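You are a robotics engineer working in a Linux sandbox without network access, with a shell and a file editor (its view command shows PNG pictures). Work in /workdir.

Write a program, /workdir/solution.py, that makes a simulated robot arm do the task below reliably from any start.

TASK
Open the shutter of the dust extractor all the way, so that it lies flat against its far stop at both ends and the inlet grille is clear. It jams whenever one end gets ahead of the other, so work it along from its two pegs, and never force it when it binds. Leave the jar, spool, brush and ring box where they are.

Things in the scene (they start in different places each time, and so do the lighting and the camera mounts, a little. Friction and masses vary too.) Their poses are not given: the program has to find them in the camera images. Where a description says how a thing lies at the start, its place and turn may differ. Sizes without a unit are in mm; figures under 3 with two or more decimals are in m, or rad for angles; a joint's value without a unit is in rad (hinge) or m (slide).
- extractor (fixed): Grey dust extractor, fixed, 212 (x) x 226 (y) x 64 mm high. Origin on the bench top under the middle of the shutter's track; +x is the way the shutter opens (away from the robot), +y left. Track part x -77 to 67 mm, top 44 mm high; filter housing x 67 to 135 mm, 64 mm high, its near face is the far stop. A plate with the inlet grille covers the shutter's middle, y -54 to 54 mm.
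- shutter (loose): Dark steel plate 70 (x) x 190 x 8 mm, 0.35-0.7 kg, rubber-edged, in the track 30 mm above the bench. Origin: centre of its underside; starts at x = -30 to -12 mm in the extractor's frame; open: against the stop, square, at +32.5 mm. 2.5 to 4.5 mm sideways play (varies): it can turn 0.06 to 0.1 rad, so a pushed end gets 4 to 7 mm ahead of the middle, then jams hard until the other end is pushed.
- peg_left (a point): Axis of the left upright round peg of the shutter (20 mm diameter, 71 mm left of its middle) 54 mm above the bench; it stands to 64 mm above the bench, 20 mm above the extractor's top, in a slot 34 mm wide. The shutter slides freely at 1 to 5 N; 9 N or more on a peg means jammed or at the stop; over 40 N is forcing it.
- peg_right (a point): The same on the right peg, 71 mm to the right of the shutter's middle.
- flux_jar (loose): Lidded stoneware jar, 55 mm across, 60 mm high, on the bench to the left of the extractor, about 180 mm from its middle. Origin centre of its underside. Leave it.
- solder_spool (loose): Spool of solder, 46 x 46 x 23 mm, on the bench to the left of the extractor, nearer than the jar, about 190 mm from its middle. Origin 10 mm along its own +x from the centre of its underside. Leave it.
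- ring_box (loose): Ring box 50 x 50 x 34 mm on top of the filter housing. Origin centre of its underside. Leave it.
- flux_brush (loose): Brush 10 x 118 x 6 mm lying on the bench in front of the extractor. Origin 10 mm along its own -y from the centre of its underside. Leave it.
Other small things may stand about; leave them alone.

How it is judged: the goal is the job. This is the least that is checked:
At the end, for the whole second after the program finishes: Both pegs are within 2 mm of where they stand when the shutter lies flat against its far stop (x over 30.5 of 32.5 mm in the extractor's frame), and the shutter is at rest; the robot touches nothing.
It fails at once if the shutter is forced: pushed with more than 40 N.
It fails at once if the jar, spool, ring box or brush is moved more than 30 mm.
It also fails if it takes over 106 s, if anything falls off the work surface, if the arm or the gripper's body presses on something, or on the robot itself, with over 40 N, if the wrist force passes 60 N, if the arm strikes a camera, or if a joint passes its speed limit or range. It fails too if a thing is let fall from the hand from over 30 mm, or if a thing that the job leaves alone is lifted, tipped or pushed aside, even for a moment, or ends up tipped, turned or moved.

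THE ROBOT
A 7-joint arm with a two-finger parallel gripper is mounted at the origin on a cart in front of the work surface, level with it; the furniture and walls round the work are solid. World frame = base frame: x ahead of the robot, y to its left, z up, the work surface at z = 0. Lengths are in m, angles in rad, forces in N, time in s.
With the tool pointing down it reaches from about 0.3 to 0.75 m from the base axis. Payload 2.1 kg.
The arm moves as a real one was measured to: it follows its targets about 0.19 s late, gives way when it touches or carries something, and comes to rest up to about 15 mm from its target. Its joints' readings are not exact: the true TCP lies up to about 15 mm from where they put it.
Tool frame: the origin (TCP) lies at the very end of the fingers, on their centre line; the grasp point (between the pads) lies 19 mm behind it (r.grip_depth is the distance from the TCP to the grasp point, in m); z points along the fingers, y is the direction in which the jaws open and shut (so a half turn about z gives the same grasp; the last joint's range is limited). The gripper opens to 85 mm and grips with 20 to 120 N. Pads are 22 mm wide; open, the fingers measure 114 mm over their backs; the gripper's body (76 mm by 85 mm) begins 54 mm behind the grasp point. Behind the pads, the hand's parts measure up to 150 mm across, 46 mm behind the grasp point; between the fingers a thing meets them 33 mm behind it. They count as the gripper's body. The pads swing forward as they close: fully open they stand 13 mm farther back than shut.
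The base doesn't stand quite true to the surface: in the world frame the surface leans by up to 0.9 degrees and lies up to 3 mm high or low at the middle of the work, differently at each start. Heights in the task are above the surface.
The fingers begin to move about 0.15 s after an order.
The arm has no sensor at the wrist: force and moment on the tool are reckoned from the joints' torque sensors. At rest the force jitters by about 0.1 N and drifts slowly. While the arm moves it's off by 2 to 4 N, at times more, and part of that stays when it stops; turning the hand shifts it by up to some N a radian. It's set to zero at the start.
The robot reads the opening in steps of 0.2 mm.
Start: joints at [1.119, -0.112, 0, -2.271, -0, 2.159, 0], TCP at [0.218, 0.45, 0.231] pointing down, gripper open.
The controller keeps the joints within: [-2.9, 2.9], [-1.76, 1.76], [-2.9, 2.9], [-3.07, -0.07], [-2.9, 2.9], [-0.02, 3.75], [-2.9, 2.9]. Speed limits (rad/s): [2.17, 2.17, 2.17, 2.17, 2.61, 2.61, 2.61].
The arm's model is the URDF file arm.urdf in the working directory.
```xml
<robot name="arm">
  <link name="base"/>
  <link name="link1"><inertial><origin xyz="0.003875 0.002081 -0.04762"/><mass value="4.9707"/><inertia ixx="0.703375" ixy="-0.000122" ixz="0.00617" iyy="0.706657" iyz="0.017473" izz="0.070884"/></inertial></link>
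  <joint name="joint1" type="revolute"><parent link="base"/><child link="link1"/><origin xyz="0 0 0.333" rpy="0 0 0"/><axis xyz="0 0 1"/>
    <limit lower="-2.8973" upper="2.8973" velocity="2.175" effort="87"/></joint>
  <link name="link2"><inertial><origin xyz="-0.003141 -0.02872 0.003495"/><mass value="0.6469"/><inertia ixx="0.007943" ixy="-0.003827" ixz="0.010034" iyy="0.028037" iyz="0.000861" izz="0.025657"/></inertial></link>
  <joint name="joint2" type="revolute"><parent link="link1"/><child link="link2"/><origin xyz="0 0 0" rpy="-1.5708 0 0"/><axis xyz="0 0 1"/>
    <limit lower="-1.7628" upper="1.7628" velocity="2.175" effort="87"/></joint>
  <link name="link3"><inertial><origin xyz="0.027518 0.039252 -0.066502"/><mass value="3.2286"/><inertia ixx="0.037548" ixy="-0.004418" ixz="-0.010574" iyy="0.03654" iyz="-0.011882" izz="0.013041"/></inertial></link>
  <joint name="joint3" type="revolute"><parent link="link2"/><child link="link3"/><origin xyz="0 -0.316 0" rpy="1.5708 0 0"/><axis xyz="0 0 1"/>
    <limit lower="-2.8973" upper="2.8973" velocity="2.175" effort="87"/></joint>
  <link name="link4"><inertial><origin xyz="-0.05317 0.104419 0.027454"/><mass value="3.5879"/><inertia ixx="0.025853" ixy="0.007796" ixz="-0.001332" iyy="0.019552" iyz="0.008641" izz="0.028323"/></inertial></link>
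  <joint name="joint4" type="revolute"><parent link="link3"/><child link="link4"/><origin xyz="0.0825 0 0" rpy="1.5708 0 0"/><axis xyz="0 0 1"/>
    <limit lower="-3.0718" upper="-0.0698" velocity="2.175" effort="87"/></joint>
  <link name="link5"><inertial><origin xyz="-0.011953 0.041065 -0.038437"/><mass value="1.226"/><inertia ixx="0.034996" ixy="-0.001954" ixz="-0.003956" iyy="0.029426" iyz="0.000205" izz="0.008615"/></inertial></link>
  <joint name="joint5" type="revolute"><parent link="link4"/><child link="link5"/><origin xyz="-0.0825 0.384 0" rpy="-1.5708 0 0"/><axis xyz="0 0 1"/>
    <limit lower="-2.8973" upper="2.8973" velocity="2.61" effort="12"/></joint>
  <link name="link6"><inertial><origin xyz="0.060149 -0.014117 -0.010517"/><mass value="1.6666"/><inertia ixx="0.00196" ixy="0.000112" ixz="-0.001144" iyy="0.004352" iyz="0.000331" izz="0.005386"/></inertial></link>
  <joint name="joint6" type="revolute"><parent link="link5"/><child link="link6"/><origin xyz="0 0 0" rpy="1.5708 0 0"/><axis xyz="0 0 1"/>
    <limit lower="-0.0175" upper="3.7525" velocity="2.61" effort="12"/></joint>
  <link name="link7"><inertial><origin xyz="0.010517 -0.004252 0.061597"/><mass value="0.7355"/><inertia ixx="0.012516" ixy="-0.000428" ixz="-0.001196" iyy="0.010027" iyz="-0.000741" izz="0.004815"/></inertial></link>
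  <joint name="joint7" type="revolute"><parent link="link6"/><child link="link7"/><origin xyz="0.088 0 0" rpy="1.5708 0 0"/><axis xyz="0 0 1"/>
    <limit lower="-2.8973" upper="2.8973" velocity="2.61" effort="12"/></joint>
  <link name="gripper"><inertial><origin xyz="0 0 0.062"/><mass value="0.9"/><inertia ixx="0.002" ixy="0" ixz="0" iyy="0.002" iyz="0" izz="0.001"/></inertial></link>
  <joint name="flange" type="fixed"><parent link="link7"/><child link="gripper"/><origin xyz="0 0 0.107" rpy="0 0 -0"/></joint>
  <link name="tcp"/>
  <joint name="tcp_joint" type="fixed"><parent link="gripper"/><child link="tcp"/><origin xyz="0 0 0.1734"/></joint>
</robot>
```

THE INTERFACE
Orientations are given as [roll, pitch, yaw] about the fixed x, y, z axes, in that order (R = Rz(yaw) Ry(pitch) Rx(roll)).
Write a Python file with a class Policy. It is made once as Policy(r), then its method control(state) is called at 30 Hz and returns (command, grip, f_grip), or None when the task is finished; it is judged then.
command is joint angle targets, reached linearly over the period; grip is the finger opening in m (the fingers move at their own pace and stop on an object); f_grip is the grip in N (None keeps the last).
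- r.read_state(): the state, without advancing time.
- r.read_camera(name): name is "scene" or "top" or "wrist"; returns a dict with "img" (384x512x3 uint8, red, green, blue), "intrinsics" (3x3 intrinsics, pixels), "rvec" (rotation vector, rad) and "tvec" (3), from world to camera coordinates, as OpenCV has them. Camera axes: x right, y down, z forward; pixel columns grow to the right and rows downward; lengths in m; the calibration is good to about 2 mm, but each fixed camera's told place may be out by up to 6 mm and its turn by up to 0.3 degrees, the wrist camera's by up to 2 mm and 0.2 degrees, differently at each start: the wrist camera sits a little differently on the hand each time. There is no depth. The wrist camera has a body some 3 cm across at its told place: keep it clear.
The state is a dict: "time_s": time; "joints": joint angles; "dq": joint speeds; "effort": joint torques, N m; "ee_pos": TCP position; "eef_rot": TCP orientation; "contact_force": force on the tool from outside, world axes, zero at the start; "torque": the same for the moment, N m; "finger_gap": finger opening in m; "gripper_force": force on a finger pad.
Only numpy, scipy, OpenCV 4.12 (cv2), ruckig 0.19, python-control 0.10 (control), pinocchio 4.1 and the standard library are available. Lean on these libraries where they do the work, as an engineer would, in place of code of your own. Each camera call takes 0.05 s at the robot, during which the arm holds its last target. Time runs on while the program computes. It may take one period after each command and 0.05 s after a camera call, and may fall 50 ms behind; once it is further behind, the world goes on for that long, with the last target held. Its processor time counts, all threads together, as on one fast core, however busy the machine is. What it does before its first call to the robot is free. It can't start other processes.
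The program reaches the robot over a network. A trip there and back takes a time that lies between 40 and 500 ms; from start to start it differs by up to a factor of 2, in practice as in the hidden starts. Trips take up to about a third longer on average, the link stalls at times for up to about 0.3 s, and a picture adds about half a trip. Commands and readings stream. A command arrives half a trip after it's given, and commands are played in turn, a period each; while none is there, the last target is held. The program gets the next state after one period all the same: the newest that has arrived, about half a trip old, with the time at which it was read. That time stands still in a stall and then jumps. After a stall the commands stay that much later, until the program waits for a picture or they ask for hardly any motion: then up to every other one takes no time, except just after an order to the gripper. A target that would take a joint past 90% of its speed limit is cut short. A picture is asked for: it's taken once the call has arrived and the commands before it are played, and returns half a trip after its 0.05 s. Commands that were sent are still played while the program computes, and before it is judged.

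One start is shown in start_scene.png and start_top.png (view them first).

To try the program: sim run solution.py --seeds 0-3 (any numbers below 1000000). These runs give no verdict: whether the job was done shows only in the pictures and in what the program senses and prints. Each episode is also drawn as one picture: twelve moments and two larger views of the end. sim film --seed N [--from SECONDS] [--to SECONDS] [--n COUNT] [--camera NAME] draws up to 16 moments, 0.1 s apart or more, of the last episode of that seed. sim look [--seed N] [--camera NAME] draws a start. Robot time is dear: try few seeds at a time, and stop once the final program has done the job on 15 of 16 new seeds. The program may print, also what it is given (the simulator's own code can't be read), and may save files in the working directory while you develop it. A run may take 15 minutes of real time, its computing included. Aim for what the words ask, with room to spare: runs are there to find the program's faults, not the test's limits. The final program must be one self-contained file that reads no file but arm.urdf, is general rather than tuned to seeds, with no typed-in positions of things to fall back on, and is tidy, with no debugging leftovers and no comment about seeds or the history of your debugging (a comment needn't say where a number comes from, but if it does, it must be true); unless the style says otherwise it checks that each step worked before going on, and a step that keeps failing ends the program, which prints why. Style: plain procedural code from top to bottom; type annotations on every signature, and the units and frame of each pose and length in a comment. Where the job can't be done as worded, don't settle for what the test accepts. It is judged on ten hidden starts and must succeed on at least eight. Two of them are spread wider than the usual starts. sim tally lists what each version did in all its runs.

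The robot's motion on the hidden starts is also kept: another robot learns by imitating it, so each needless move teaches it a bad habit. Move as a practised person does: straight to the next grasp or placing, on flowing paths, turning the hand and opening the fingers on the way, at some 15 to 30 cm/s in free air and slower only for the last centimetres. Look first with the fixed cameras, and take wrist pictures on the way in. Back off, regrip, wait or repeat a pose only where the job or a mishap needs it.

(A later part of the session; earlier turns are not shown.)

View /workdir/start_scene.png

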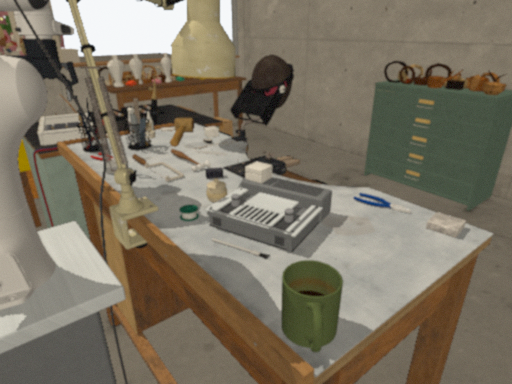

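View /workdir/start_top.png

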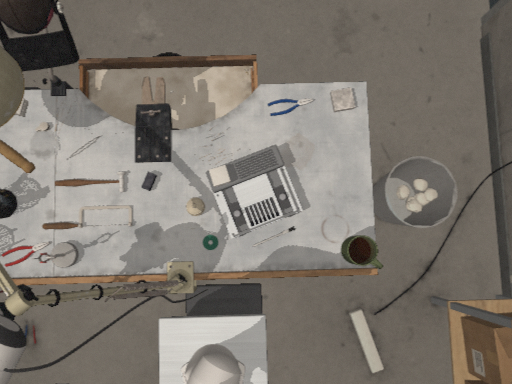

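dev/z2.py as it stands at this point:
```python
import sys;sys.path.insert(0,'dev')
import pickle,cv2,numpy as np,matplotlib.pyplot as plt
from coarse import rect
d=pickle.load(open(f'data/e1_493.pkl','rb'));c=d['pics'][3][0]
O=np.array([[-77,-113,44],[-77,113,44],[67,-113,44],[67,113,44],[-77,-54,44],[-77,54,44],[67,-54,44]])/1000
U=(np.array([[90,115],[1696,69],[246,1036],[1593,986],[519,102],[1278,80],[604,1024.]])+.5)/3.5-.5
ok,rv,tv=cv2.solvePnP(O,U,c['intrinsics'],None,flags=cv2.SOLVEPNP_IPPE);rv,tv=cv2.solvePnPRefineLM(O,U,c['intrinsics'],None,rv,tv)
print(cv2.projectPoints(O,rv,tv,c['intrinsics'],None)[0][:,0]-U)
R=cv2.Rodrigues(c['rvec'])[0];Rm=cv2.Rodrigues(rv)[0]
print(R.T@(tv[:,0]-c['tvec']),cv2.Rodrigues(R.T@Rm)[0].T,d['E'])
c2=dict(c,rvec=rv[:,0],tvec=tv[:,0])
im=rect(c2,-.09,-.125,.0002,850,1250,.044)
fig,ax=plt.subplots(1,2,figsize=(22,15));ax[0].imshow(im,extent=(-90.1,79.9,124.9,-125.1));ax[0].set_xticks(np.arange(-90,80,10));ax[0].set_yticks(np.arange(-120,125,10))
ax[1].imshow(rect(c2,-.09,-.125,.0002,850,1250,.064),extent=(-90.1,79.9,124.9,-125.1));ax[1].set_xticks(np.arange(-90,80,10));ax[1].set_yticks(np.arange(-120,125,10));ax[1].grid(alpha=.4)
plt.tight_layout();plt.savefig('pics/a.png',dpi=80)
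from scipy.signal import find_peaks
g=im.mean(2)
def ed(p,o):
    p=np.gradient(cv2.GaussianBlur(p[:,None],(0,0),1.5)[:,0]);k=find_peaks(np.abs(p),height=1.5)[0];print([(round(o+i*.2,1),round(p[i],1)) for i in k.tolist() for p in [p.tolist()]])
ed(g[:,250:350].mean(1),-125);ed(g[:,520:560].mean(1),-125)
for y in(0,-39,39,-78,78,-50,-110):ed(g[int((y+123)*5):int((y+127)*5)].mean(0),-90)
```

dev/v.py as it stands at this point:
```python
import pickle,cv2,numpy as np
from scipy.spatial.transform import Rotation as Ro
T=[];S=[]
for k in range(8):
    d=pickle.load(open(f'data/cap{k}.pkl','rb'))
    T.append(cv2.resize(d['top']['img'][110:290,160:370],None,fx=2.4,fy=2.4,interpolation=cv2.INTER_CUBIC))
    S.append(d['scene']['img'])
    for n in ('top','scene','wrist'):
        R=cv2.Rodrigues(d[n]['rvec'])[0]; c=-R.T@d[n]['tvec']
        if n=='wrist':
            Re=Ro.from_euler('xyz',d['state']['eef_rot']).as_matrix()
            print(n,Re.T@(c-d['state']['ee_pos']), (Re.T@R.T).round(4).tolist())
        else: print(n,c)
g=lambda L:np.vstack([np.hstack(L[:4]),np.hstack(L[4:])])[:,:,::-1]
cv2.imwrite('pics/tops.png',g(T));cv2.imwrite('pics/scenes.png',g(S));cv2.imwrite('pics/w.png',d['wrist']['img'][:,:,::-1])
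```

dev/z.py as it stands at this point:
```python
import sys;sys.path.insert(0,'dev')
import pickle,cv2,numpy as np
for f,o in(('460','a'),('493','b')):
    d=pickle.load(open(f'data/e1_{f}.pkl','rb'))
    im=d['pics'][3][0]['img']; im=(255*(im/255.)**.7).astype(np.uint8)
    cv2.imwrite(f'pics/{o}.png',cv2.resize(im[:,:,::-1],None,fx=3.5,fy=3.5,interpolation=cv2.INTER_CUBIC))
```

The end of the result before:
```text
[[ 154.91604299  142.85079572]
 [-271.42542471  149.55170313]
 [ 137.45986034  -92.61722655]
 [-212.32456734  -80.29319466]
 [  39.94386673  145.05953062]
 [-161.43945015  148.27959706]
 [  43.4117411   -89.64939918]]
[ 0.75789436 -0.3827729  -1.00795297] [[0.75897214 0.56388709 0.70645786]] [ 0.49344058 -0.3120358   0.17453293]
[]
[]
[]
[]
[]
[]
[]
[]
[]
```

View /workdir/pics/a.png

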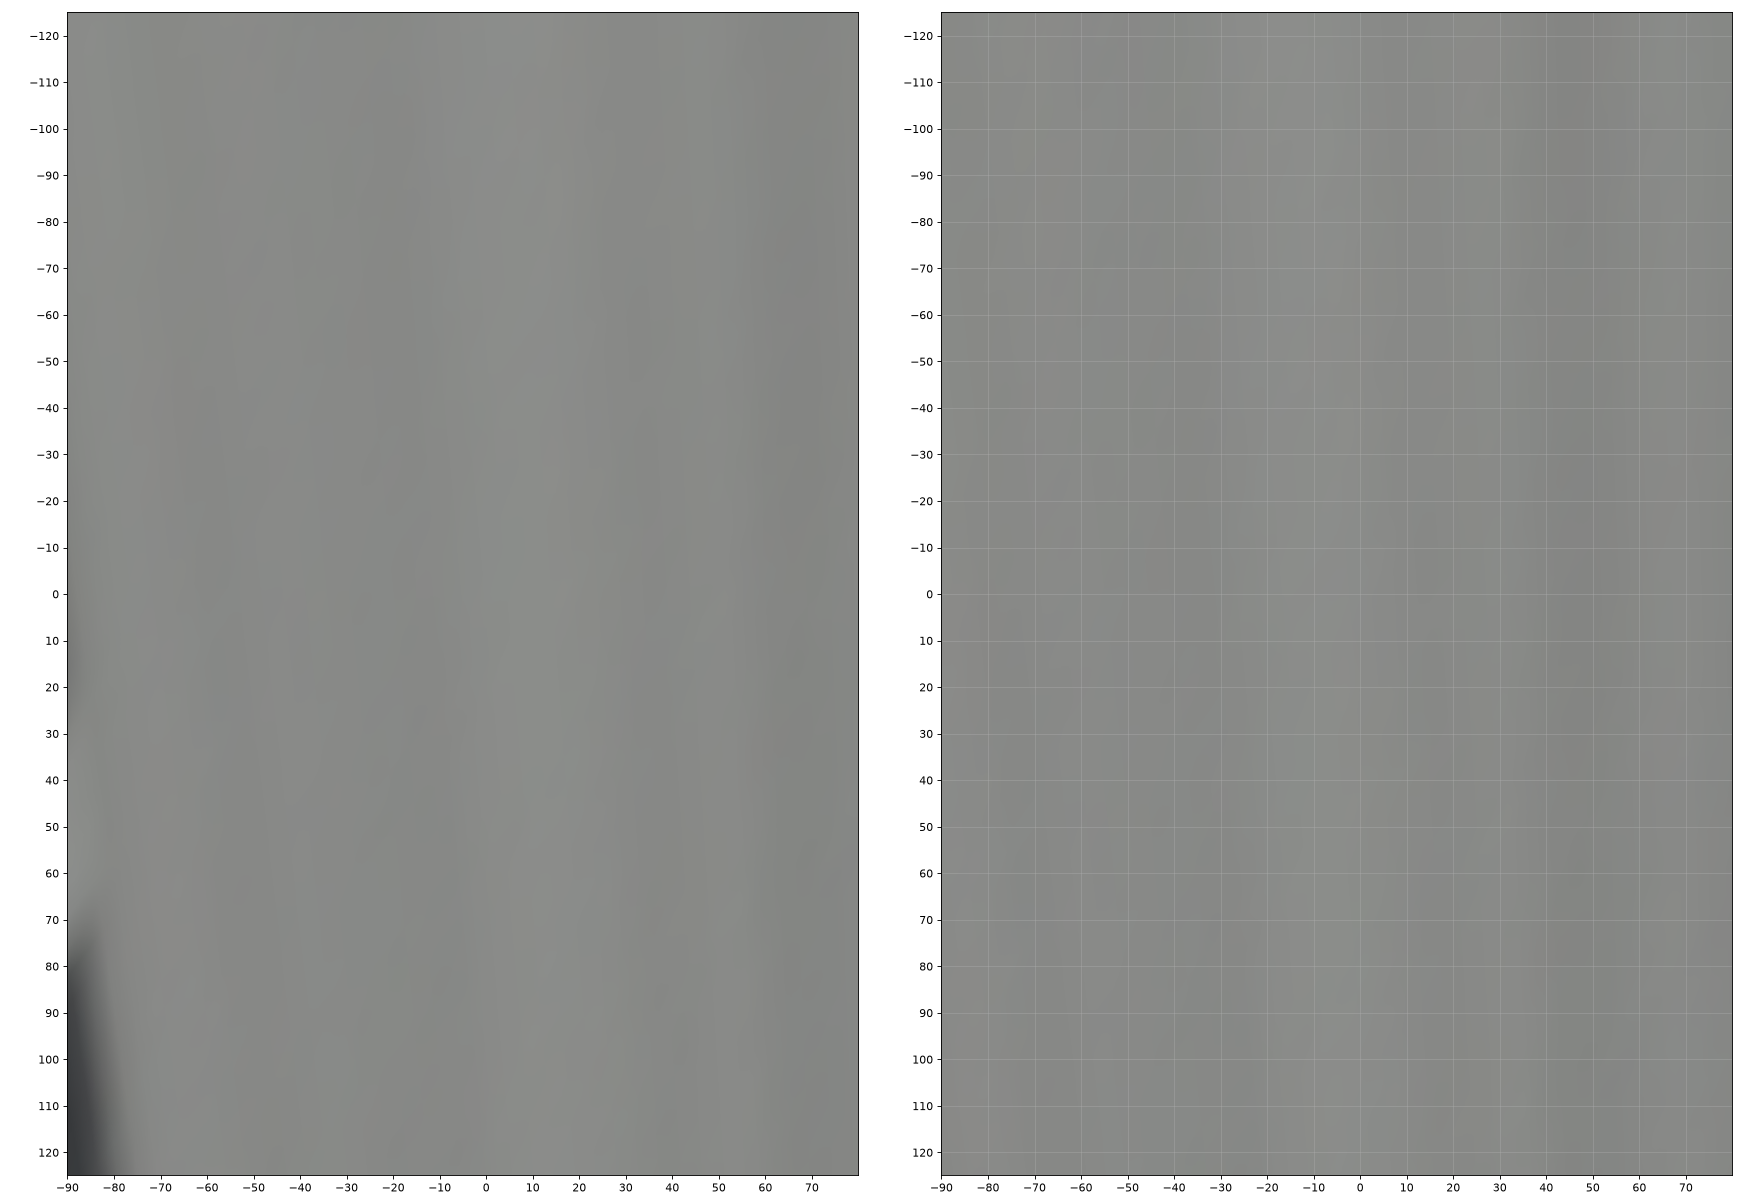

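```bash
cd /workdir; sed -i 's/SOLVEPNP_IPPE/SOLVEPNP_SQPNP/' dev/z2.py; python3 dev/z2.py
```

View /workdir/pics/a.png

```text
[[ 0.75674989 -0.1920835 ]
 [-0.34871996 -0.37435649]
 [ 0.50663803  0.54302791]
 [-0.52432839  0.12444224]
 [-0.89629284  0.00227357]
 [ 0.98437038 -0.07945961]
 [-0.58086272  0.0947171 ]]
[ 0.49291898 -0.3198077   0.00546043] [[-0.01196039 -0.00373266  0.21729852]] [ 0.49344058 -0.3120358   0.17453293]
Traceback (most recent call last):
  File "/workdir/dev/z2.py", line 20, in <module>
    ed(g[:,250:350].mean(1),-125);ed(g[:,520:560].mean(1),-125)
    ~~^^^^^^^^^^^^^^^^^^^^^^^^^^^
  File "/workdir/dev/z2.py", line 19, in ed
    p=np.gradient(cv2.GaussianBlur(p[:,None],(0,0),1.5)[:,0]);k=find_peaks(np.abs(p),height=1.5)[0];print([(round(o+i*.2,1),round(p[i],1)) for i in k.tolist() for p in [p.tolist()]])
                                                                                                                                                                         ^
UnboundLocalError: cannot access local variable 'p' where it is not associated with a value
```

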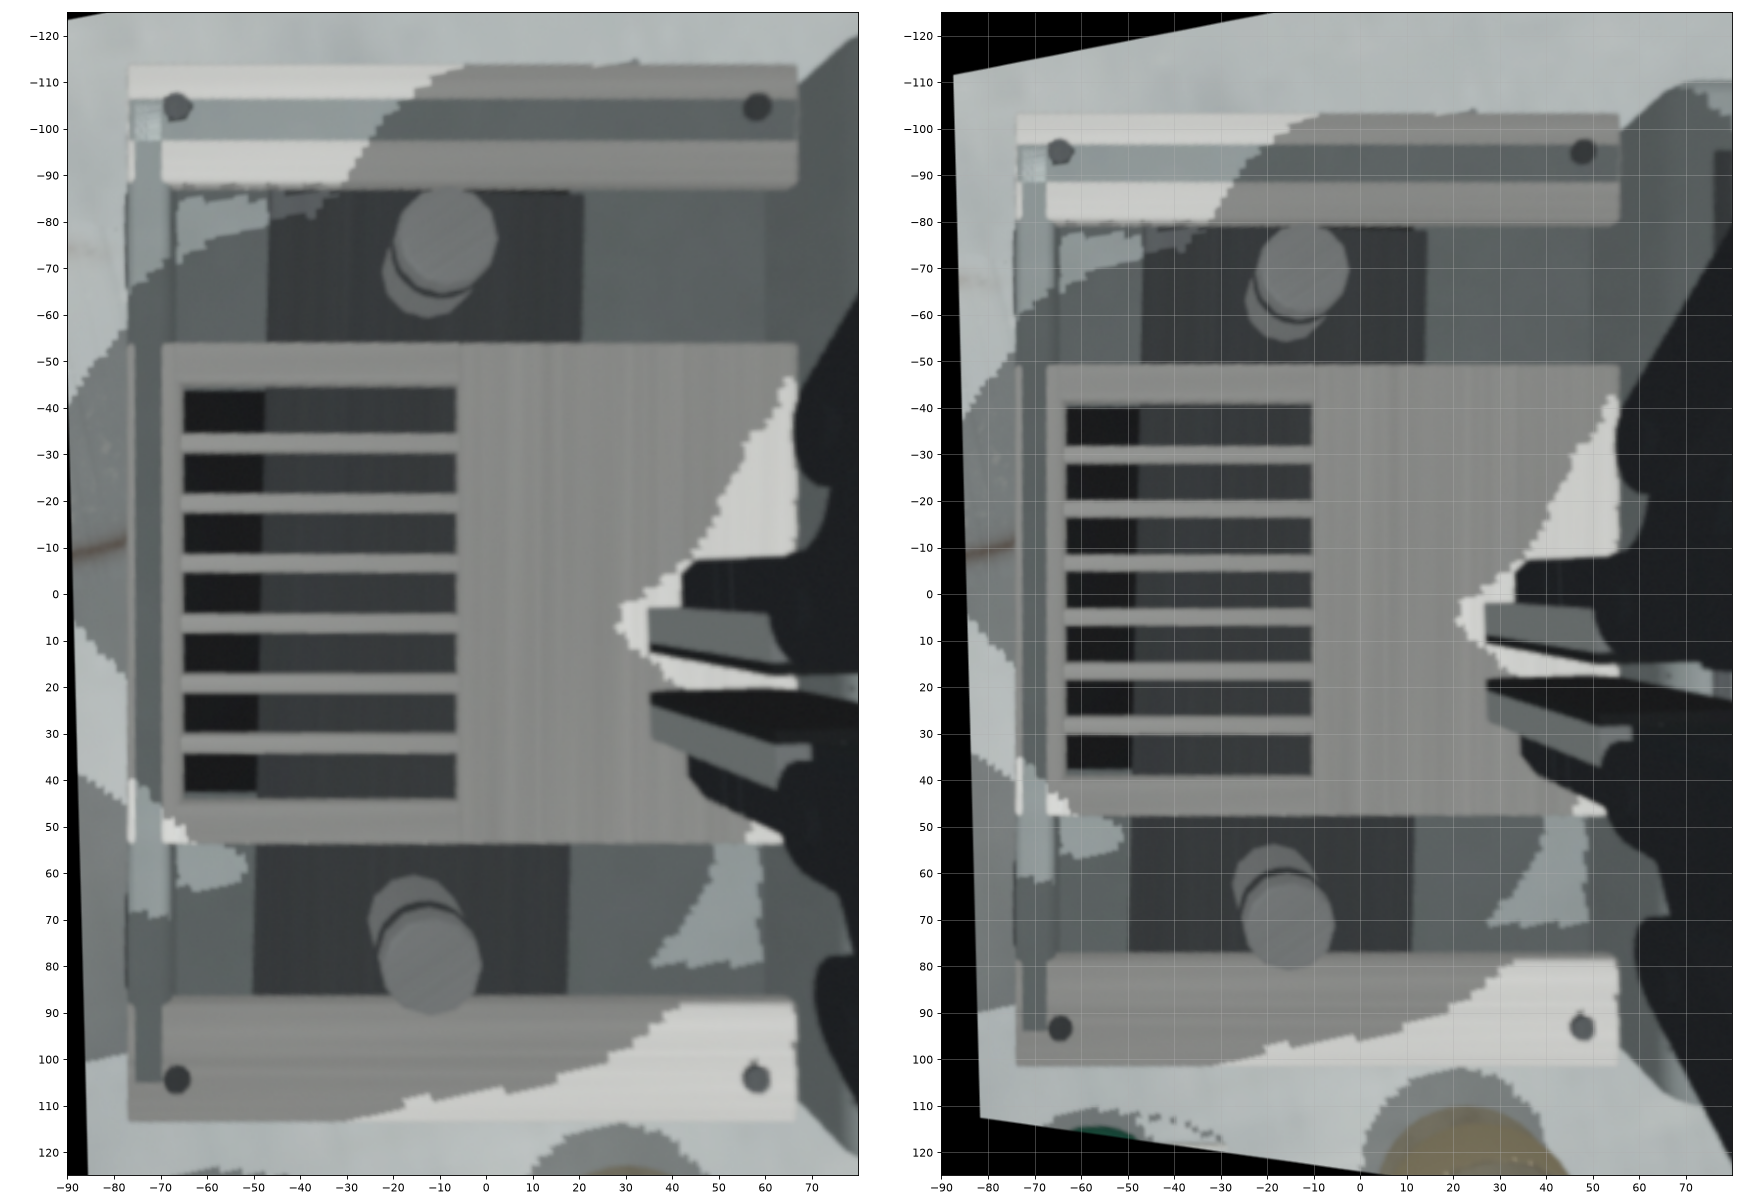

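```bash
cd /workdir; cat > dev/head.py <<'E'
"""Open the dust extractor's shutter by pushing its two pegs in turn.

The top camera finds the extractor, and one wrist picture on the way in fixes its pose and the
pegs. The nearly shut fingers then push the trailing peg until it binds and cross to the other,
until both ends are at the stop. A wrist picture on the way out checks the result.

Units are m, rad, N and s. Frames: W is the world (robot base) as the joint readings give it;
E is the extractor's (x the way the shutter opens, y left, z up from the bench); C is a camera's.
"""
from collections import deque
from collections.abc import Generator
from dataclasses import dataclass, field
from typing import Any

import cv2
import numpy as np
import pinocchio as pin
import ruckig
from scipy.interpolate import BPoly
from scipy.ndimage import map_coordinates
from scipy.optimize import least_squares

# The extractor; m, frame E.
PLATE_Z = 0.044             # top of the grille plate and the rails
PLATE_HALF_WIDTH = 0.054
PLATE_X = (-0.070, 0.067)   # the far end meets the filter housing
SLOT_X = (-0.0655, -0.0063)  # ends of the grille's seven slots
SLOT_PITCH = 0.0129
SLOT_Y = SLOT_PITCH * np.arange(-3, 4)
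SLOT_HALF_WIDTH = 0.0044
RAIL_Y = 0.088              # inner edge of a rail
PEG_Y = 0.071
PEG_RADIUS = 0.010
PEG_TOP_Z = 0.064
OPEN_X = 0.0325             # a peg's axis when the shutter lies against its stop
MAX_LEAD = 0.0145           # the most that one peg can be ahead of the other
LEFT, RIGHT = 1, -1         # sign of a peg's y

E
cat > dev/vision.py <<'E'

class Failure(Exception):
    """A step did not work; the message says why."""


# ---------------------------------------------------------------- seeing

@dataclass
class Picture:
    """One camera picture."""
    shade: np.ndarray       # log brightness, so that an edge is as strong in shadow as in light
    intrinsics: np.ndarray  # 3x3, pixels
    world: pin.SE3          # W in C; m


def take_picture(robot: Any, camera: str) -> Picture:
    """Read a camera."""
    shot = robot.read_camera(camera)
    grey = cv2.cvtColor(shot["img"], cv2.COLOR_RGB2GRAY).astype(np.float32)
    world = pin.SE3(pin.exp3(np.asarray(shot["rvec"], float)), np.asarray(shot["tvec"], float))
    return Picture(np.log(grey + 20.0), np.asarray(shot["intrinsics"], float), world)


def level_pose(x: float, y: float, z: float, yaw: float) -> pin.SE3:
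    """The pose at x, y, z (m), turned by yaw (rad) about z, in the frame these are given in."""
    return pin.SE3(pin.rpy.rpyToMatrix(0.0, 0.0, yaw), np.array([x, y, z]))


def project(picture: Picture, frame: pin.SE3, points: np.ndarray) -> np.ndarray:
    """Pixels (..., 2) of points (..., 3; m) given in a frame whose pose is in W."""
    seen = picture.world * frame
    rays = (points @ seen.rotation.T + seen.translation) @ picture.intrinsics.T
    return rays[..., :2] / rays[..., 2:]


def sample(picture: Picture, frame: pin.SE3, points: np.ndarray) -> np.ndarray:
    """The picture's shade at points (..., 3; m) given in a frame whose pose is in W."""
    pixels = project(picture, frame, points)
    return map_coordinates(picture.shade, [pixels[..., 1], pixels[..., 0]], order=1, mode="nearest")


def plan_view(picture: Picture, corner: pin.SE3, cell: float, size: tuple[int, int]) -> np.ndarray:
    """The xy plane of corner (a pose in W) seen square on: columns along x, cell m per pixel."""
    seen = picture.world * corner
    homography = picture.intrinsics @ np.c_[seen.rotation[:, :2] * cell, seen.translation]
    return cv2.warpPerspective(picture.shade, homography, size, borderMode=cv2.BORDER_REPLICATE,
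                               flags=cv2.INTER_LINEAR | cv2.WARP_INVERSE_MAP)


def sketch(x: np.ndarray, y: np.ndarray) -> np.ndarray:
    """The extractor's rough shade from above at x, y (m, frame E), on a light bench."""
    brightness = np.full(x.shape, 0.85, np.float32)
    peg_slots = abs(abs(y) - PEG_Y) < RAIL_Y - PEG_Y
    brightness[(PLATE_X[1] < x) & (x < 0.135) & (abs(y) < 0.113)] = 0.5    # filter housing
    brightness[(abs(x - 0.101) < 0.025) & (abs(y - 0.075) < 0.025)] = 0.9  # ring box
    brightness[peg_slots & (PLATE_X[0] < x) & (x < PLATE_X[1])] = 0.5
    brightness[peg_slots & (abs(x + 0.021) < 0.035)] = 0.35                # shutter
    for slot_y in SLOT_Y:
        brightness[(SLOT_X[0] < x) & (x < SLOT_X[1]) & (abs(y - slot_y) < SLOT_HALF_WIDTH)] = 0.35
    return np.log(brightness)


def find_extractor(picture: Picture) -> pin.SE3:
    """The rough pose of E in W (m), from the top camera's picture."""
    cell, half, middle_x = 0.004, 36, 0.029  # m per pixel; pixels; the template's centre, m in E
    corner = level_pose(0.15, -0.60, PLATE_Z, 0.0)  # of the searched part of the bench; m, W
    bench = plan_view(picture, corner, cell, (190, 270))
    axis = np.arange(-4 * half, 4 * half + 1) * cell / 4
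    upright = cv2.GaussianBlur(sketch(*np.meshgrid(axis + middle_x, axis)), (0, 0), 2.5)[::4, ::4]
    matches = []
    for degrees in range(-60, 61, 3):
        turn = cv2.getRotationMatrix2D((half, half), -degrees, 1.0)
        template = cv2.warpAffine(upright, turn, upright.shape, borderMode=cv2.BORDER_REPLICATE)
        _, score, _, place = cv2.minMaxLoc(cv2.matchTemplate(bench, template, cv2.TM_CCOEFF_NORMED))
        matches.append((score, degrees, place))
    score, degrees, (column, row) = max(matches)
    if score < 0.5:
        raise Failure(f"the extractor is not in the top camera's picture (match {score:.2f})")
    middle = level_pose((column + half) * cell, (row + half) * cell, 0.0, np.radians(degrees))
    return corner * middle * level_pose(-middle_x, 0.0, -PLATE_Z, 0.0)


def fine_detail(shade: np.ndarray) -> np.ndarray:
    """A shade image without its broad patches of light and shadow."""
    return cv2.GaussianBlur(shade, (0, 0), 1.0) - cv2.blur(shade, (17, 17))


def match_grille(picture: Picture, guess: pin.SE3) -> pin.SE3:
    """Bring a guess at E in W (m) to within a fraction of the grille's pitch, by a wrist picture."""
    cell, margin = 0.001, 40  # m per pixel; pixels searched each way
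    x, y = np.arange(-80, 11) * cell, np.arange(-100, 101) * cell  # the template; m, E
    template = fine_detail(sketch(*np.meshgrid(x, y)))
    size = (len(x) + 2 * margin, len(y) + 2 * margin)
    corner = level_pose(x[0] - margin * cell, y[0] - margin * cell, PLATE_Z, 0.0)
    matches = []
    for rise in (-0.016, -0.008, 0.0, 0.008, 0.016):
        for yaw in (-0.07, -0.035, 0.0, 0.035, 0.07):
            frame = guess * level_pose(0.0, 0.0, rise, yaw)
            view = fine_detail(plan_view(picture, frame * corner, cell, size))
            scores = cv2.matchTemplate(view, template, cv2.TM_CCOEFF_NORMED)
            _, score, _, (column, row) = cv2.minMaxLoc(scores)
            shift = level_pose((column - margin) * cell, (row - margin) * cell, 0.0, 0.0)
            matches.append((score, frame * shift))
    return max(matches, key=lambda match: match[0])[1]


def plate_edges() -> tuple[np.ndarray, np.ndarray]:
    """Points on the top plate's edges (n, 3; m, frame E), and unit normals from light to dark."""
    edges = []  # x, y, normal's x, normal's y
    for side in (LEFT, RIGHT):
        for x in np.linspace(-0.062, 0.060, 24):
            edges.append((x, side * PLATE_HALF_WIDTH, 0, side))
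        for y in (0.030, 0.035, 0.040, 0.045, 0.050, 0.091, 0.094):
            edges.append((PLATE_X[1], side * y, 1, 0))
        for y in np.linspace(0.004, 0.050, 8):
            edges.append((PLATE_X[0], side * y, -1, 0))
        for slot_y in SLOT_Y:
            for x in np.linspace(SLOT_X[0] + 0.005, SLOT_X[1] - 0.005, 6):
                edges.append((x, slot_y + side * SLOT_HALF_WIDTH, 0, -side))
            edges.append((SLOT_X[0], slot_y + side * 0.0015, 1, 0))
            edges.append((SLOT_X[1], slot_y + side * 0.0015, -1, 0))
    table = np.array(edges)
    return np.c_[table[:, :2], np.full(len(table), PLATE_Z)], np.c_[table[:, 2:], np.zeros(len(table))]


def clear_of_hand(pixels: np.ndarray) -> np.ndarray:
    """Which wrist camera pixels (n, 2) are in the picture and not hidden by the shut gripper."""
    column, row = pixels.T
    outline = np.interp(column, [0, 180, 230, 235, 345, 350, 420, 511], [383, 280, 280, 228, 228, 280, 280, 315])
    return (row > 4) & (row < outline) & (column > 4) & (column < 507)


def fit_edges(picture: Picture, guess: pin.SE3, reach: float) -> tuple[pin.SE3, float]:
    """Fit E in W (m) to the edges within reach (m) of the guess's; also the share that fit."""
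    points, normals = plate_edges()
    visible = clear_of_hand(project(picture, guess, points))
    points, normals = points[visible], normals[visible]
    offsets = np.arange(-reach, reach, 0.0001)
    across = points[:, None] + offsets[:, None] * normals[:, None]
    half_step = 0.0006 * normals[:, None]
    drop = sample(picture, guess, across - half_step) - sample(picture, guess, across + half_step)
    found = drop.max(axis=1) > 0.08
    if found.sum() < 60:
        return guess, 0.0
    points, normals = points[found], normals[found]
    pixels = project(picture, guess, points + offsets[drop[found].argmax(axis=1), None] * normals)
    along = project(picture, guess, points + np.cross(normals, [0, 0, 0.001])) - project(picture, guess, points)
    pixel_normals = along[:, ::-1] * [1, -1] / np.linalg.norm(along, axis=1, keepdims=True)

    def misfit(twist: np.ndarray) -> np.ndarray:
        """Pixels by which the edges are missed after a change of pose (m and rad, frame E)."""
        return ((project(picture, guess * pin.exp6(twist), points) - pixels) * pixel_normals).sum(axis=1)

    fit = least_squares(misfit, np.zeros(6), loss="cauchy", f_scale=0.6, x_scale=[1, 1, 3, 30, 30, 10], max_nfev=15)
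    return guess * pin.exp6(fit.x), float((abs(fit.fun) < 1.0).sum() / visible.sum())


def find_peg(picture: Picture, frame: pin.SE3, side: int) -> tuple[np.ndarray, float]:
    """A peg's axis x, y (m, frame E) from its light cap; also how much of the rim shows (0 to 1)."""
    cell, rim = 0.00025, 41  # m per pixel; the cap's radius in pixels
    corner = np.array([-0.052, side * PEG_Y - 0.018])  # of the searched strip; m, E
    view = plan_view(picture, frame * level_pose(*corner, PEG_TOP_Z, 0.0), cell, (410, 145))
    view = cv2.GaussianBlur(view, (0, 0), 1.5)
    slope_y, slope_x = np.gradient(view)
    steepness = np.hypot(slope_x, slope_y) + 0.01
    x, y = np.meshgrid(*[np.arange(-rim - 4, rim + 5)] * 2)
    bearing = np.arctan2(side * y, x)
    # The rim is an outline against the dark shutter only on its far side.
    arc = np.exp(-0.5 * (np.hypot(x, y) - rim) ** 2) * (bearing > -1.3) * (bearing < 1.3)
    scores = sum(cv2.matchTemplate(slope / steepness, (-arc * axis / rim / arc.sum()).astype(np.float32), cv2.TM_CCORR)
                 for slope, axis in ((slope_x, x), (slope_y, y)))
    _, score, _, place = cv2.minMaxLoc(scores)
    return corner + (np.array(place) + rim + 4) * cell, score


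def survey(picture: Picture, guess: pin.SE3) -> tuple[pin.SE3, dict[int, np.ndarray]] | None:
    """E in W and each peg's x, y (m, frame E) from a wrist picture; None if they don't add up."""
    frame = match_grille(picture, guess)
    for reach in (0.004, 0.002, 0.0012):
        frame, share = fit_edges(picture, frame, reach)
    (left, left_rim), (right, right_rim) = (find_peg(picture, frame, side) for side in (LEFT, RIGHT))
    DBG.append((frame, share, left, right, left_rim, right_rim))
    if (share < 0.6 or min(left_rim, right_rim) < 0.3 or abs(left[0] - right[0]) > MAX_LEAD + 0.002
            or abs(np.linalg.norm(left - right) - 2 * PEG_Y) > 0.004):
        return None
    return frame, {LEFT: left, RIGHT: right}

E
cat > dev/tv.py <<'E'
import pickle,time,glob,sys
exec(open('dev/head.py').read()+open('dev/vision.py').read());DBG=[]
np.set_printoptions(precision=2,suppress=True,linewidth=170)
class R:
    def __init__(s,c):s.c=c
    def read_camera(s,n):return s.c
for k in range(8):
    d=pickle.load(open(f'data/cap{k}.pkl','rb'));t=time.process_time();f=find_extractor(take_picture(R(d['top']),''));print(f.translation*1000,pin.log3(f.rotation)[2],time.process_time()-t)
I=[];RES=[]
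for f in ['460','493']:
    d=pickle.load(open(f'data/e1_{f}.pkl','rb'));E=d['E']
    for c,_,_ in d['pics'][:4]:
        p=take_picture(R(c),'');t=time.process_time();r=survey(p,level_pose(E[0],E[1],0,E[2]));t=time.process_time()-t
        fr,sh,l,rr,a,b=DBG[-1];print(fr.translation*1000,np.degrees(pin.log3(fr.rotation)),'%.2f'%sh,l*1000,rr*1000,'%.2f %.2f t%.2f'%(a,b,t),r is not None)
        P,N=plate_edges();off=np.arange(-.0015,.0015,.00005);A=P[:,None]+off[:,None]*N[:,None];h=.0006*N[:,None]
        dr=sample(p,fr,A-h)-sample(p,fr,A+h);o=off[dr.argmax(1)]*1000;o[~clear_of_hand(project(p,fr,P))|(dr.max(1)<.08)]=np.nan;RES.append(o)
P,N=plate_edges();RES=np.array(RES);key=[(round(float(p@abs(n))*1000,1),int(n[0]),int(n[1])) for p,n in zip(P,N)]
for k in sorted(set(key),key=lambda k:(abs(k[1]),k[0])):
    m=np.array([x==k for x in key]);print(k,np.nanmedian(RES[:,m],axis=1))
E
python3 dev/tv.py 2>&1 | grep -v -i warn
```

```text
  m=np.array([x==k for x in key]);print(k,np.nanmedian(RES[:,m],axis=1))
[ 493.63 -310.03    0.  ] 0.20943951023931956 0.11953196500000018
[ 461.36 -167.46    0.  ] -0.15707963267948968 0.1095491609999999
[ 486.42 -103.04    0.  ] -0.3141592653589794 0.11187356899999967
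[ 557.04 -113.52    0.  ] 0.052359877559829904 0.10731924800000003
[ 430.42 -143.04    0.  ] -0.3141592653589794 0.11143623199999997
[565.04 -69.52   0.  ] 0.052359877559829904 0.10048763499999991
[ 478.42 -188.96    0.  ] 0.3141592653589794 0.10831705400000002
[ 493.36 -215.46    0.  ] -0.15707963267948968 0.11742207100000002
[ 470.85 -185.86    4.61] [-0.99  0.85 -7.68] 0.92 [-30.5  71. ] [-32.25 -70.  ] 0.69 0.80 t0.22 True
[ 470.58 -185.7     4.69] [-0.81  1.01 -7.62] 0.91 [-30.75  71.  ] [-32.5  -69.75] 0.66 0.80 t0.23 True
[ 471.09 -186.54    3.99] [-0.98  0.43 -7.63] 0.92 [-30.25  71.  ] [-32. -70.] 0.60 0.84 t0.28 True
[ 470.84 -186.02    3.54] [-1.19  0.67 -7.56] 0.92 [38.5  65.75] [-32.25 -69.5 ] 0.81 0.79 t0.28 False
[ 491.31 -321.1     5.04] [-1.26  1.65 12.19] 0.90 [-17.    71.25] [-13.5  -69.25] 0.51 0.81 t0.25 True
[ 491.25 -320.81    5.04] [-0.89  1.61 12.34] 0.90 [ 7.25 69.5 ] [-13.5  -69.25] 0.50 0.84 t0.26 False
[ 492.87 -320.77    5.45] [-0.83  0.18 12.41] 0.90 [-16.25  70.75] [-13.25 -69.5 ] 0.62 0.86 t0.27 True
[ 493.1  -319.96    5.  ] [-0.75 -0.15 12.5 ] 0.88 [-16.25  70.5 ] [-13.   -69.25] 0.54 0.79 t0.27 True
(-54.0, 0, -1) [-0.08 -0.15 -0.1  -0.13 -0.   -0.    0.02 -0.  ]
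(-43.1, 0, 1) [-1.5  -1.45 -1.5  -1.5  -0.93 -0.93 -1.05 -1.18]
(-34.3, 0, -1) [0.1  0.07 0.1  0.02 0.15 0.12 0.5  0.25]
(-30.2, 0, 1) [ 0.02 -0.1  -0.15 -0.15  0.55  0.55  0.25  0.22]
(-21.4, 0, -1) [ 0.02 -0.    0.05  0.02  0.27  0.25  0.22  0.15]
(-17.3, 0, 1) [-0.   -0.15 -0.23 -0.15  0.35  0.25  0.2   0.1 ]
(-8.5, 0, -1) [-0.    0.05  0.02  0.05  0.17  0.3   0.12  0.1 ]
(-4.4, 0, 1) [ 0.05 -0.05 -0.35 -0.13  0.15  0.25  0.15  0.1 ]
(4.4, 0, -1) [ 0.05 -0.3  -0.   -0.05  0.25 -0.    0.17  0.12]
(8.5, 0, 1) [-0.2   0.15  0.12 -0.05  0.15  0.2   0.25  0.15]
(17.3, 0, -1) [-0.1  -0.   -0.03 -0.    0.35  0.25  0.45  0.27]
(21.4, 0, 1) [0.15 0.2  0.12 0.12 0.15 0.2  0.32 0.25]
(30.2, 0, -1) [-0.05 -0.   -0.1   0.02  0.2   0.3   0.32  0.3 ]
(34.3, 0, 1) [0.1  0.1  0.12 0.07 0.4  0.25 0.37 0.4 ]
(43.1, 0, -1) [-1.4  -1.45 -1.43 -1.48 -0.95 -0.9  -1.05 -1.  ]
(54.0, 0, 1) [-0.08 -0.08 -0.05 -0.   -0.05 -0.1  -0.    0.07]
(-70.0, -1, 0) [-0.1  -0.18 -0.13 -0.13  0.05  0.1   0.05  0.02]
(-65.5, 1, 0) [-0.15 -0.2  -0.05 -0.1   0.15  0.12  0.32  0.4 ]
(-6.3, -1, 0) [-0.   -0.03  0.15  0.1   0.65  0.45  0.52  0.42]
(67.0, 1, 0) [ nan  nan 0.05 0.22  nan  nan 0.05 0.1 ]
```

```bash
cd /workdir; python3 - <<'E'
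h=open('dev/head.py').read()
h=h.replace('''SLOT_X = (-0.0655, -0.0063)  # ends of the grille's seven slots
SLOT_PITCH = 0.0129
SLOT_Y = SLOT_PITCH * np.arange(-3, 4)
SLOT_HALF_WIDTH = 0.0044
''','''GRILLE_X = (-0.0654, -0.0065)
GRILLE_HALF_WIDTH = 0.0446
BAR_Y = 0.0129 * np.arange(-2.5, 3)  # middles of the grille's six bars
BAR_HALF_WIDTH = 0.0021
''').replace("PEG_TOP_Z = 0.064\n","PEG_RIM_Z = 0.063           # the rim of a peg's cap\n")
open('dev/head.py','w').write(h)
v=open('dev/vision.py').read()
v=v.replace('''    for slot_y in SLOT_Y:
        brightness[(SLOT_X[0] < x) & (x < SLOT_X[1]) & (abs(y - slot_y) < SLOT_HALF_WIDTH)] = 0.35
''','''    between_bars = abs(y[..., None] - BAR_Y).min(axis=-1) > BAR_HALF_WIDTH
    brightness[between_bars & (GRILLE_X[0] < x) & (x < GRILLE_X[1]) & (abs(y) < GRILLE_HALF_WIDTH)] = 0.35
''').replace('''        for slot_y in SLOT_Y:
            for x in np.linspace(SLOT_X[0] + 0.005, SLOT_X[1] - 0.005, 6):
                edges.append((x, slot_y + side * SLOT_HALF_WIDTH, 0, -side))
            edges.append((SLOT_X[0], slot_y + side * 0.0015, 1, 0))
            edges.append((SLOT_X[1], slot_y + side * 0.0015, -1, 0))
''','''        for bar_y in BAR_Y:
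            for x in np.linspace(GRILLE_X[0] + 0.005, GRILLE_X[1] - 0.005, 6):
                edges.append((x, bar_y + side * BAR_HALF_WIDTH, 0, side))
            edges.append((GRILLE_X[0], bar_y + side * 0.005, 1, 0))
            edges.append((GRILLE_X[1], bar_y + side * 0.005, -1, 0))
''').replace('PEG_TOP_Z','PEG_RIM_Z')
a=v.index('def find_peg');b=v.index('def survey')
v=v[:a]+'''def peg_evidence(picture: Picture, frame: pin.SE3, side: int) -> np.ndarray:
    """For each x in PEG_SEARCH_X, how well the picture shows that peg there (up to 1).

    It counts the rim of the peg's light cap, and the dark shutter's two edges in the peg's slot.
    """
    cell, rim, pad = 0.00025, 41, 45  # m per pixel; the cap's radius and the kernel's, pixels
    corner = level_pose(PEG_SEARCH_X[0] - pad * cell, side * PEG_Y - (pad + 20) * cell, PEG_RIM_Z, 0.0)
    view = plan_view(picture, frame * corner, cell, (len(PEG_SEARCH_X) + 2 * pad, 2 * (pad + 20) + 1))
    slope_y, slope_x = np.gradient(cv2.GaussianBlur(view, (0, 0), 1.5))
    steepness = np.hypot(slope_x, slope_y) + 0.015
    x, y = np.meshgrid(*[np.arange(-pad, pad + 1)] * 2)
    # The outer side of the rim is seen against the light rail and is left out.
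    arc = np.exp(-0.5 * (np.hypot(x, y) - rim) ** 2) * (side * y < 0.7 * rim)
    cap = sum(cv2.matchTemplate(slope / steepness, np.float32(-arc * axis / rim / arc.sum()), cv2.TM_CCORR)
              for slope, axis in ((slope_x, x), (slope_y, y))).max(axis=0)

    x, y = np.meshgrid(PEG_SEARCH_X, side * (PEG_Y + np.linspace(-0.010, 0.010, 11)))
    axes = np.stack([x, y, np.full(x.shape, SHUTTER_TOP_Z)], axis=-1)
    edges = np.zeros(len(PEG_SEARCH_X))
    for outward in (np.array([-1.0, 0, 0]), np.array([1.0, 0, 0])):
        outside, inside = (sample(picture, frame, axes + outward * (SHUTTER_HALF_LENGTH + step))
                           for step in (0.001, -0.001))
        edges += np.tanh((outside - inside) / 0.3).mean(axis=0) / 2
    DBG2.append((cap,edges))
    return 0.75 * cap + 0.25 * edges


def survey(picture: Picture, guess: pin.SE3) -> tuple[pin.SE3, dict[int, float]] | None:
    """E in W and each peg's x (m, frame E) from a wrist picture; None if either is in doubt."""
    frame = match_grille(picture, guess)
    for reach in (0.004, 0.002, 0.0012):
        frame, share = fit_edges(picture, frame, reach)
    left, right = (peg_evidence(picture, frame, side) for side in (LEFT, RIGHT))
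    possible = abs(PEG_SEARCH_X[:, None] - PEG_SEARCH_X) < MAX_LEAD + 0.002
    i, j = np.unravel_index(np.argmax((left[:, None] + right) * possible), possible.shape)
    DBG.append((frame, share, PEG_SEARCH_X[i], PEG_SEARCH_X[j], left[i], right[j]))
    if share < 0.6 or min(left[i], right[j]) < 0.3:
        return None
    return frame, {LEFT: float(PEG_SEARCH_X[i]), RIGHT: float(PEG_SEARCH_X[j])}

'''
open('dev/vision.py','w').write(v)
h=open('dev/head.py').read()
h=h.replace("PEG_Y = 0.071\n","SHUTTER_TOP_Z = 0.038\nSHUTTER_HALF_LENGTH = 0.035  # along x\nPEG_SEARCH_X = np.arange(-160, 145) * 0.00025\nPEG_Y = 0.071\n")
open('dev/head.py','w').write(h)
t=open('dev/tv.py').read().replace("DBG=[]","DBG=[];DBG2=[]").replace("for k in range(8)","for k in range(0)")
t+='''
import matplotlib.pyplot as plt
fig,ax=plt.subplots(8,2,figsize=(16,14))
for a,(c,e) in zip(ax.flat,DBG2):a.plot(PEG_SEARCH_X*1000,c);a.plot(PEG_SEARCH_X*1000,e);a.grid();a.set_ylim(-.3,1)
plt.tight_layout();plt.savefig('pics/a.png',dpi=80)
'''
open('dev/tv.py','w').write(t)
E
python3 dev/tv.py 2>&1 | grep -v -i warn
```

View /workdir/pics/a.png

```text
  m=np.array([x==k for x in key]);print(k,np.nanmedian(RES[:,m],axis=1))
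[ 471.35 -185.85    4.88] [-0.97  0.3  -7.64] 1.00 -30.5 -31.5 0.52 0.66 t0.22 True
[ 471.17 -185.62    4.93] [-0.68  0.39 -7.6 ] 0.99 -30.25 -31.5 0.56 0.66 t0.20 True
[ 471.13 -186.54    4.03] [-0.97  0.44 -7.61] 0.99 -29.500000000000004 -31.25 0.65 0.66 t0.21 True
[ 471.   -185.96    3.56] [-1.1   0.52 -7.56] 0.99 -29.500000000000004 -31.0 0.67 0.66 t0.25 True
[ 491.87 -320.82    5.07] [-1.05  1.02 12.29] 0.99 -16.25 -13.000000000000002 0.63 0.78 t0.24 True
[ 492.18 -320.52    5.27] [-0.7   0.54 12.4 ] 0.99 -16.25 -13.000000000000002 0.68 0.80 t0.23 True
[ 492.93 -320.75    5.39] [-0.83  0.09 12.4 ] 0.97 -15.5 -12.5 0.80 0.80 t0.22 True
[ 493.07 -319.97    5.03] [-0.78 -0.08 12.49] 0.98 -15.5 -12.5 0.78 0.82 t0.23 True
(-54.0, 0, -1) [-0.   -0.05 -0.08 -0.1   0.1   0.05  0.05 -0.  ]
(-34.4, 0, -1) [ 0.1   0.05  0.05 -0.    0.15  0.07  0.45  0.2 ]
(-30.1, 0, 1) [-0.05 -0.18 -0.18 -0.2   0.45  0.45  0.17  0.22]
(-21.4, 0, -1) [-0.03 -0.05 -0.05 -0.    0.22  0.25  0.17  0.1 ]
(-17.2, 0, 1) [-0.05 -0.23 -0.25 -0.23  0.25  0.15  0.15 -0.  ]
(-8.6, 0, -1) [-0.05  0.05 -0.03 -0.    0.15  0.25  0.12  0.05]
(-4.3, 0, 1) [-0.   -0.1  -0.35 -0.18  0.1   0.2   0.1   0.02]
(4.3, 0, -1) [-0.   -0.35 -0.1  -0.1   0.2  -0.05  0.15  0.1 ]
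(8.6, 0, 1) [-0.2   0.15  0.07 -0.1   0.1   0.15  0.2   0.1 ]
(17.2, 0, -1) [-0.15 -0.05 -0.1  -0.03  0.25  0.15  0.42  0.25]
(21.4, 0, 1) [0.15 0.15 0.07 0.05 0.15 0.2  0.25 0.17]
(30.1, 0, -1) [-0.15 -0.1  -0.15  0.02  0.1   0.2   0.27  0.3 ]
(34.4, 0, 1) [0.1  0.05 0.12 0.05 0.4  0.3  0.32 0.32]
(54.0, 0, 1) [-0.1  -0.08 -0.05 -0.03 -0.05 -0.03  0.05  0.05]
(-70.0, -1, 0) [-0.13 -0.2  -0.08 -0.08  0.02  0.02  0.05  0.05]
(-65.4, 1, 0) [-0.25 -0.25 -0.18 -0.25  0.05  0.05  0.27  0.27]
(-6.5, -1, 0) [-0.   -0.05 -0.05 -0.    0.5   0.27  0.27  0.25]
(67.0, 1, 0) [  nan   nan -0.    0.17   nan   nan  0.05  0.07]
```

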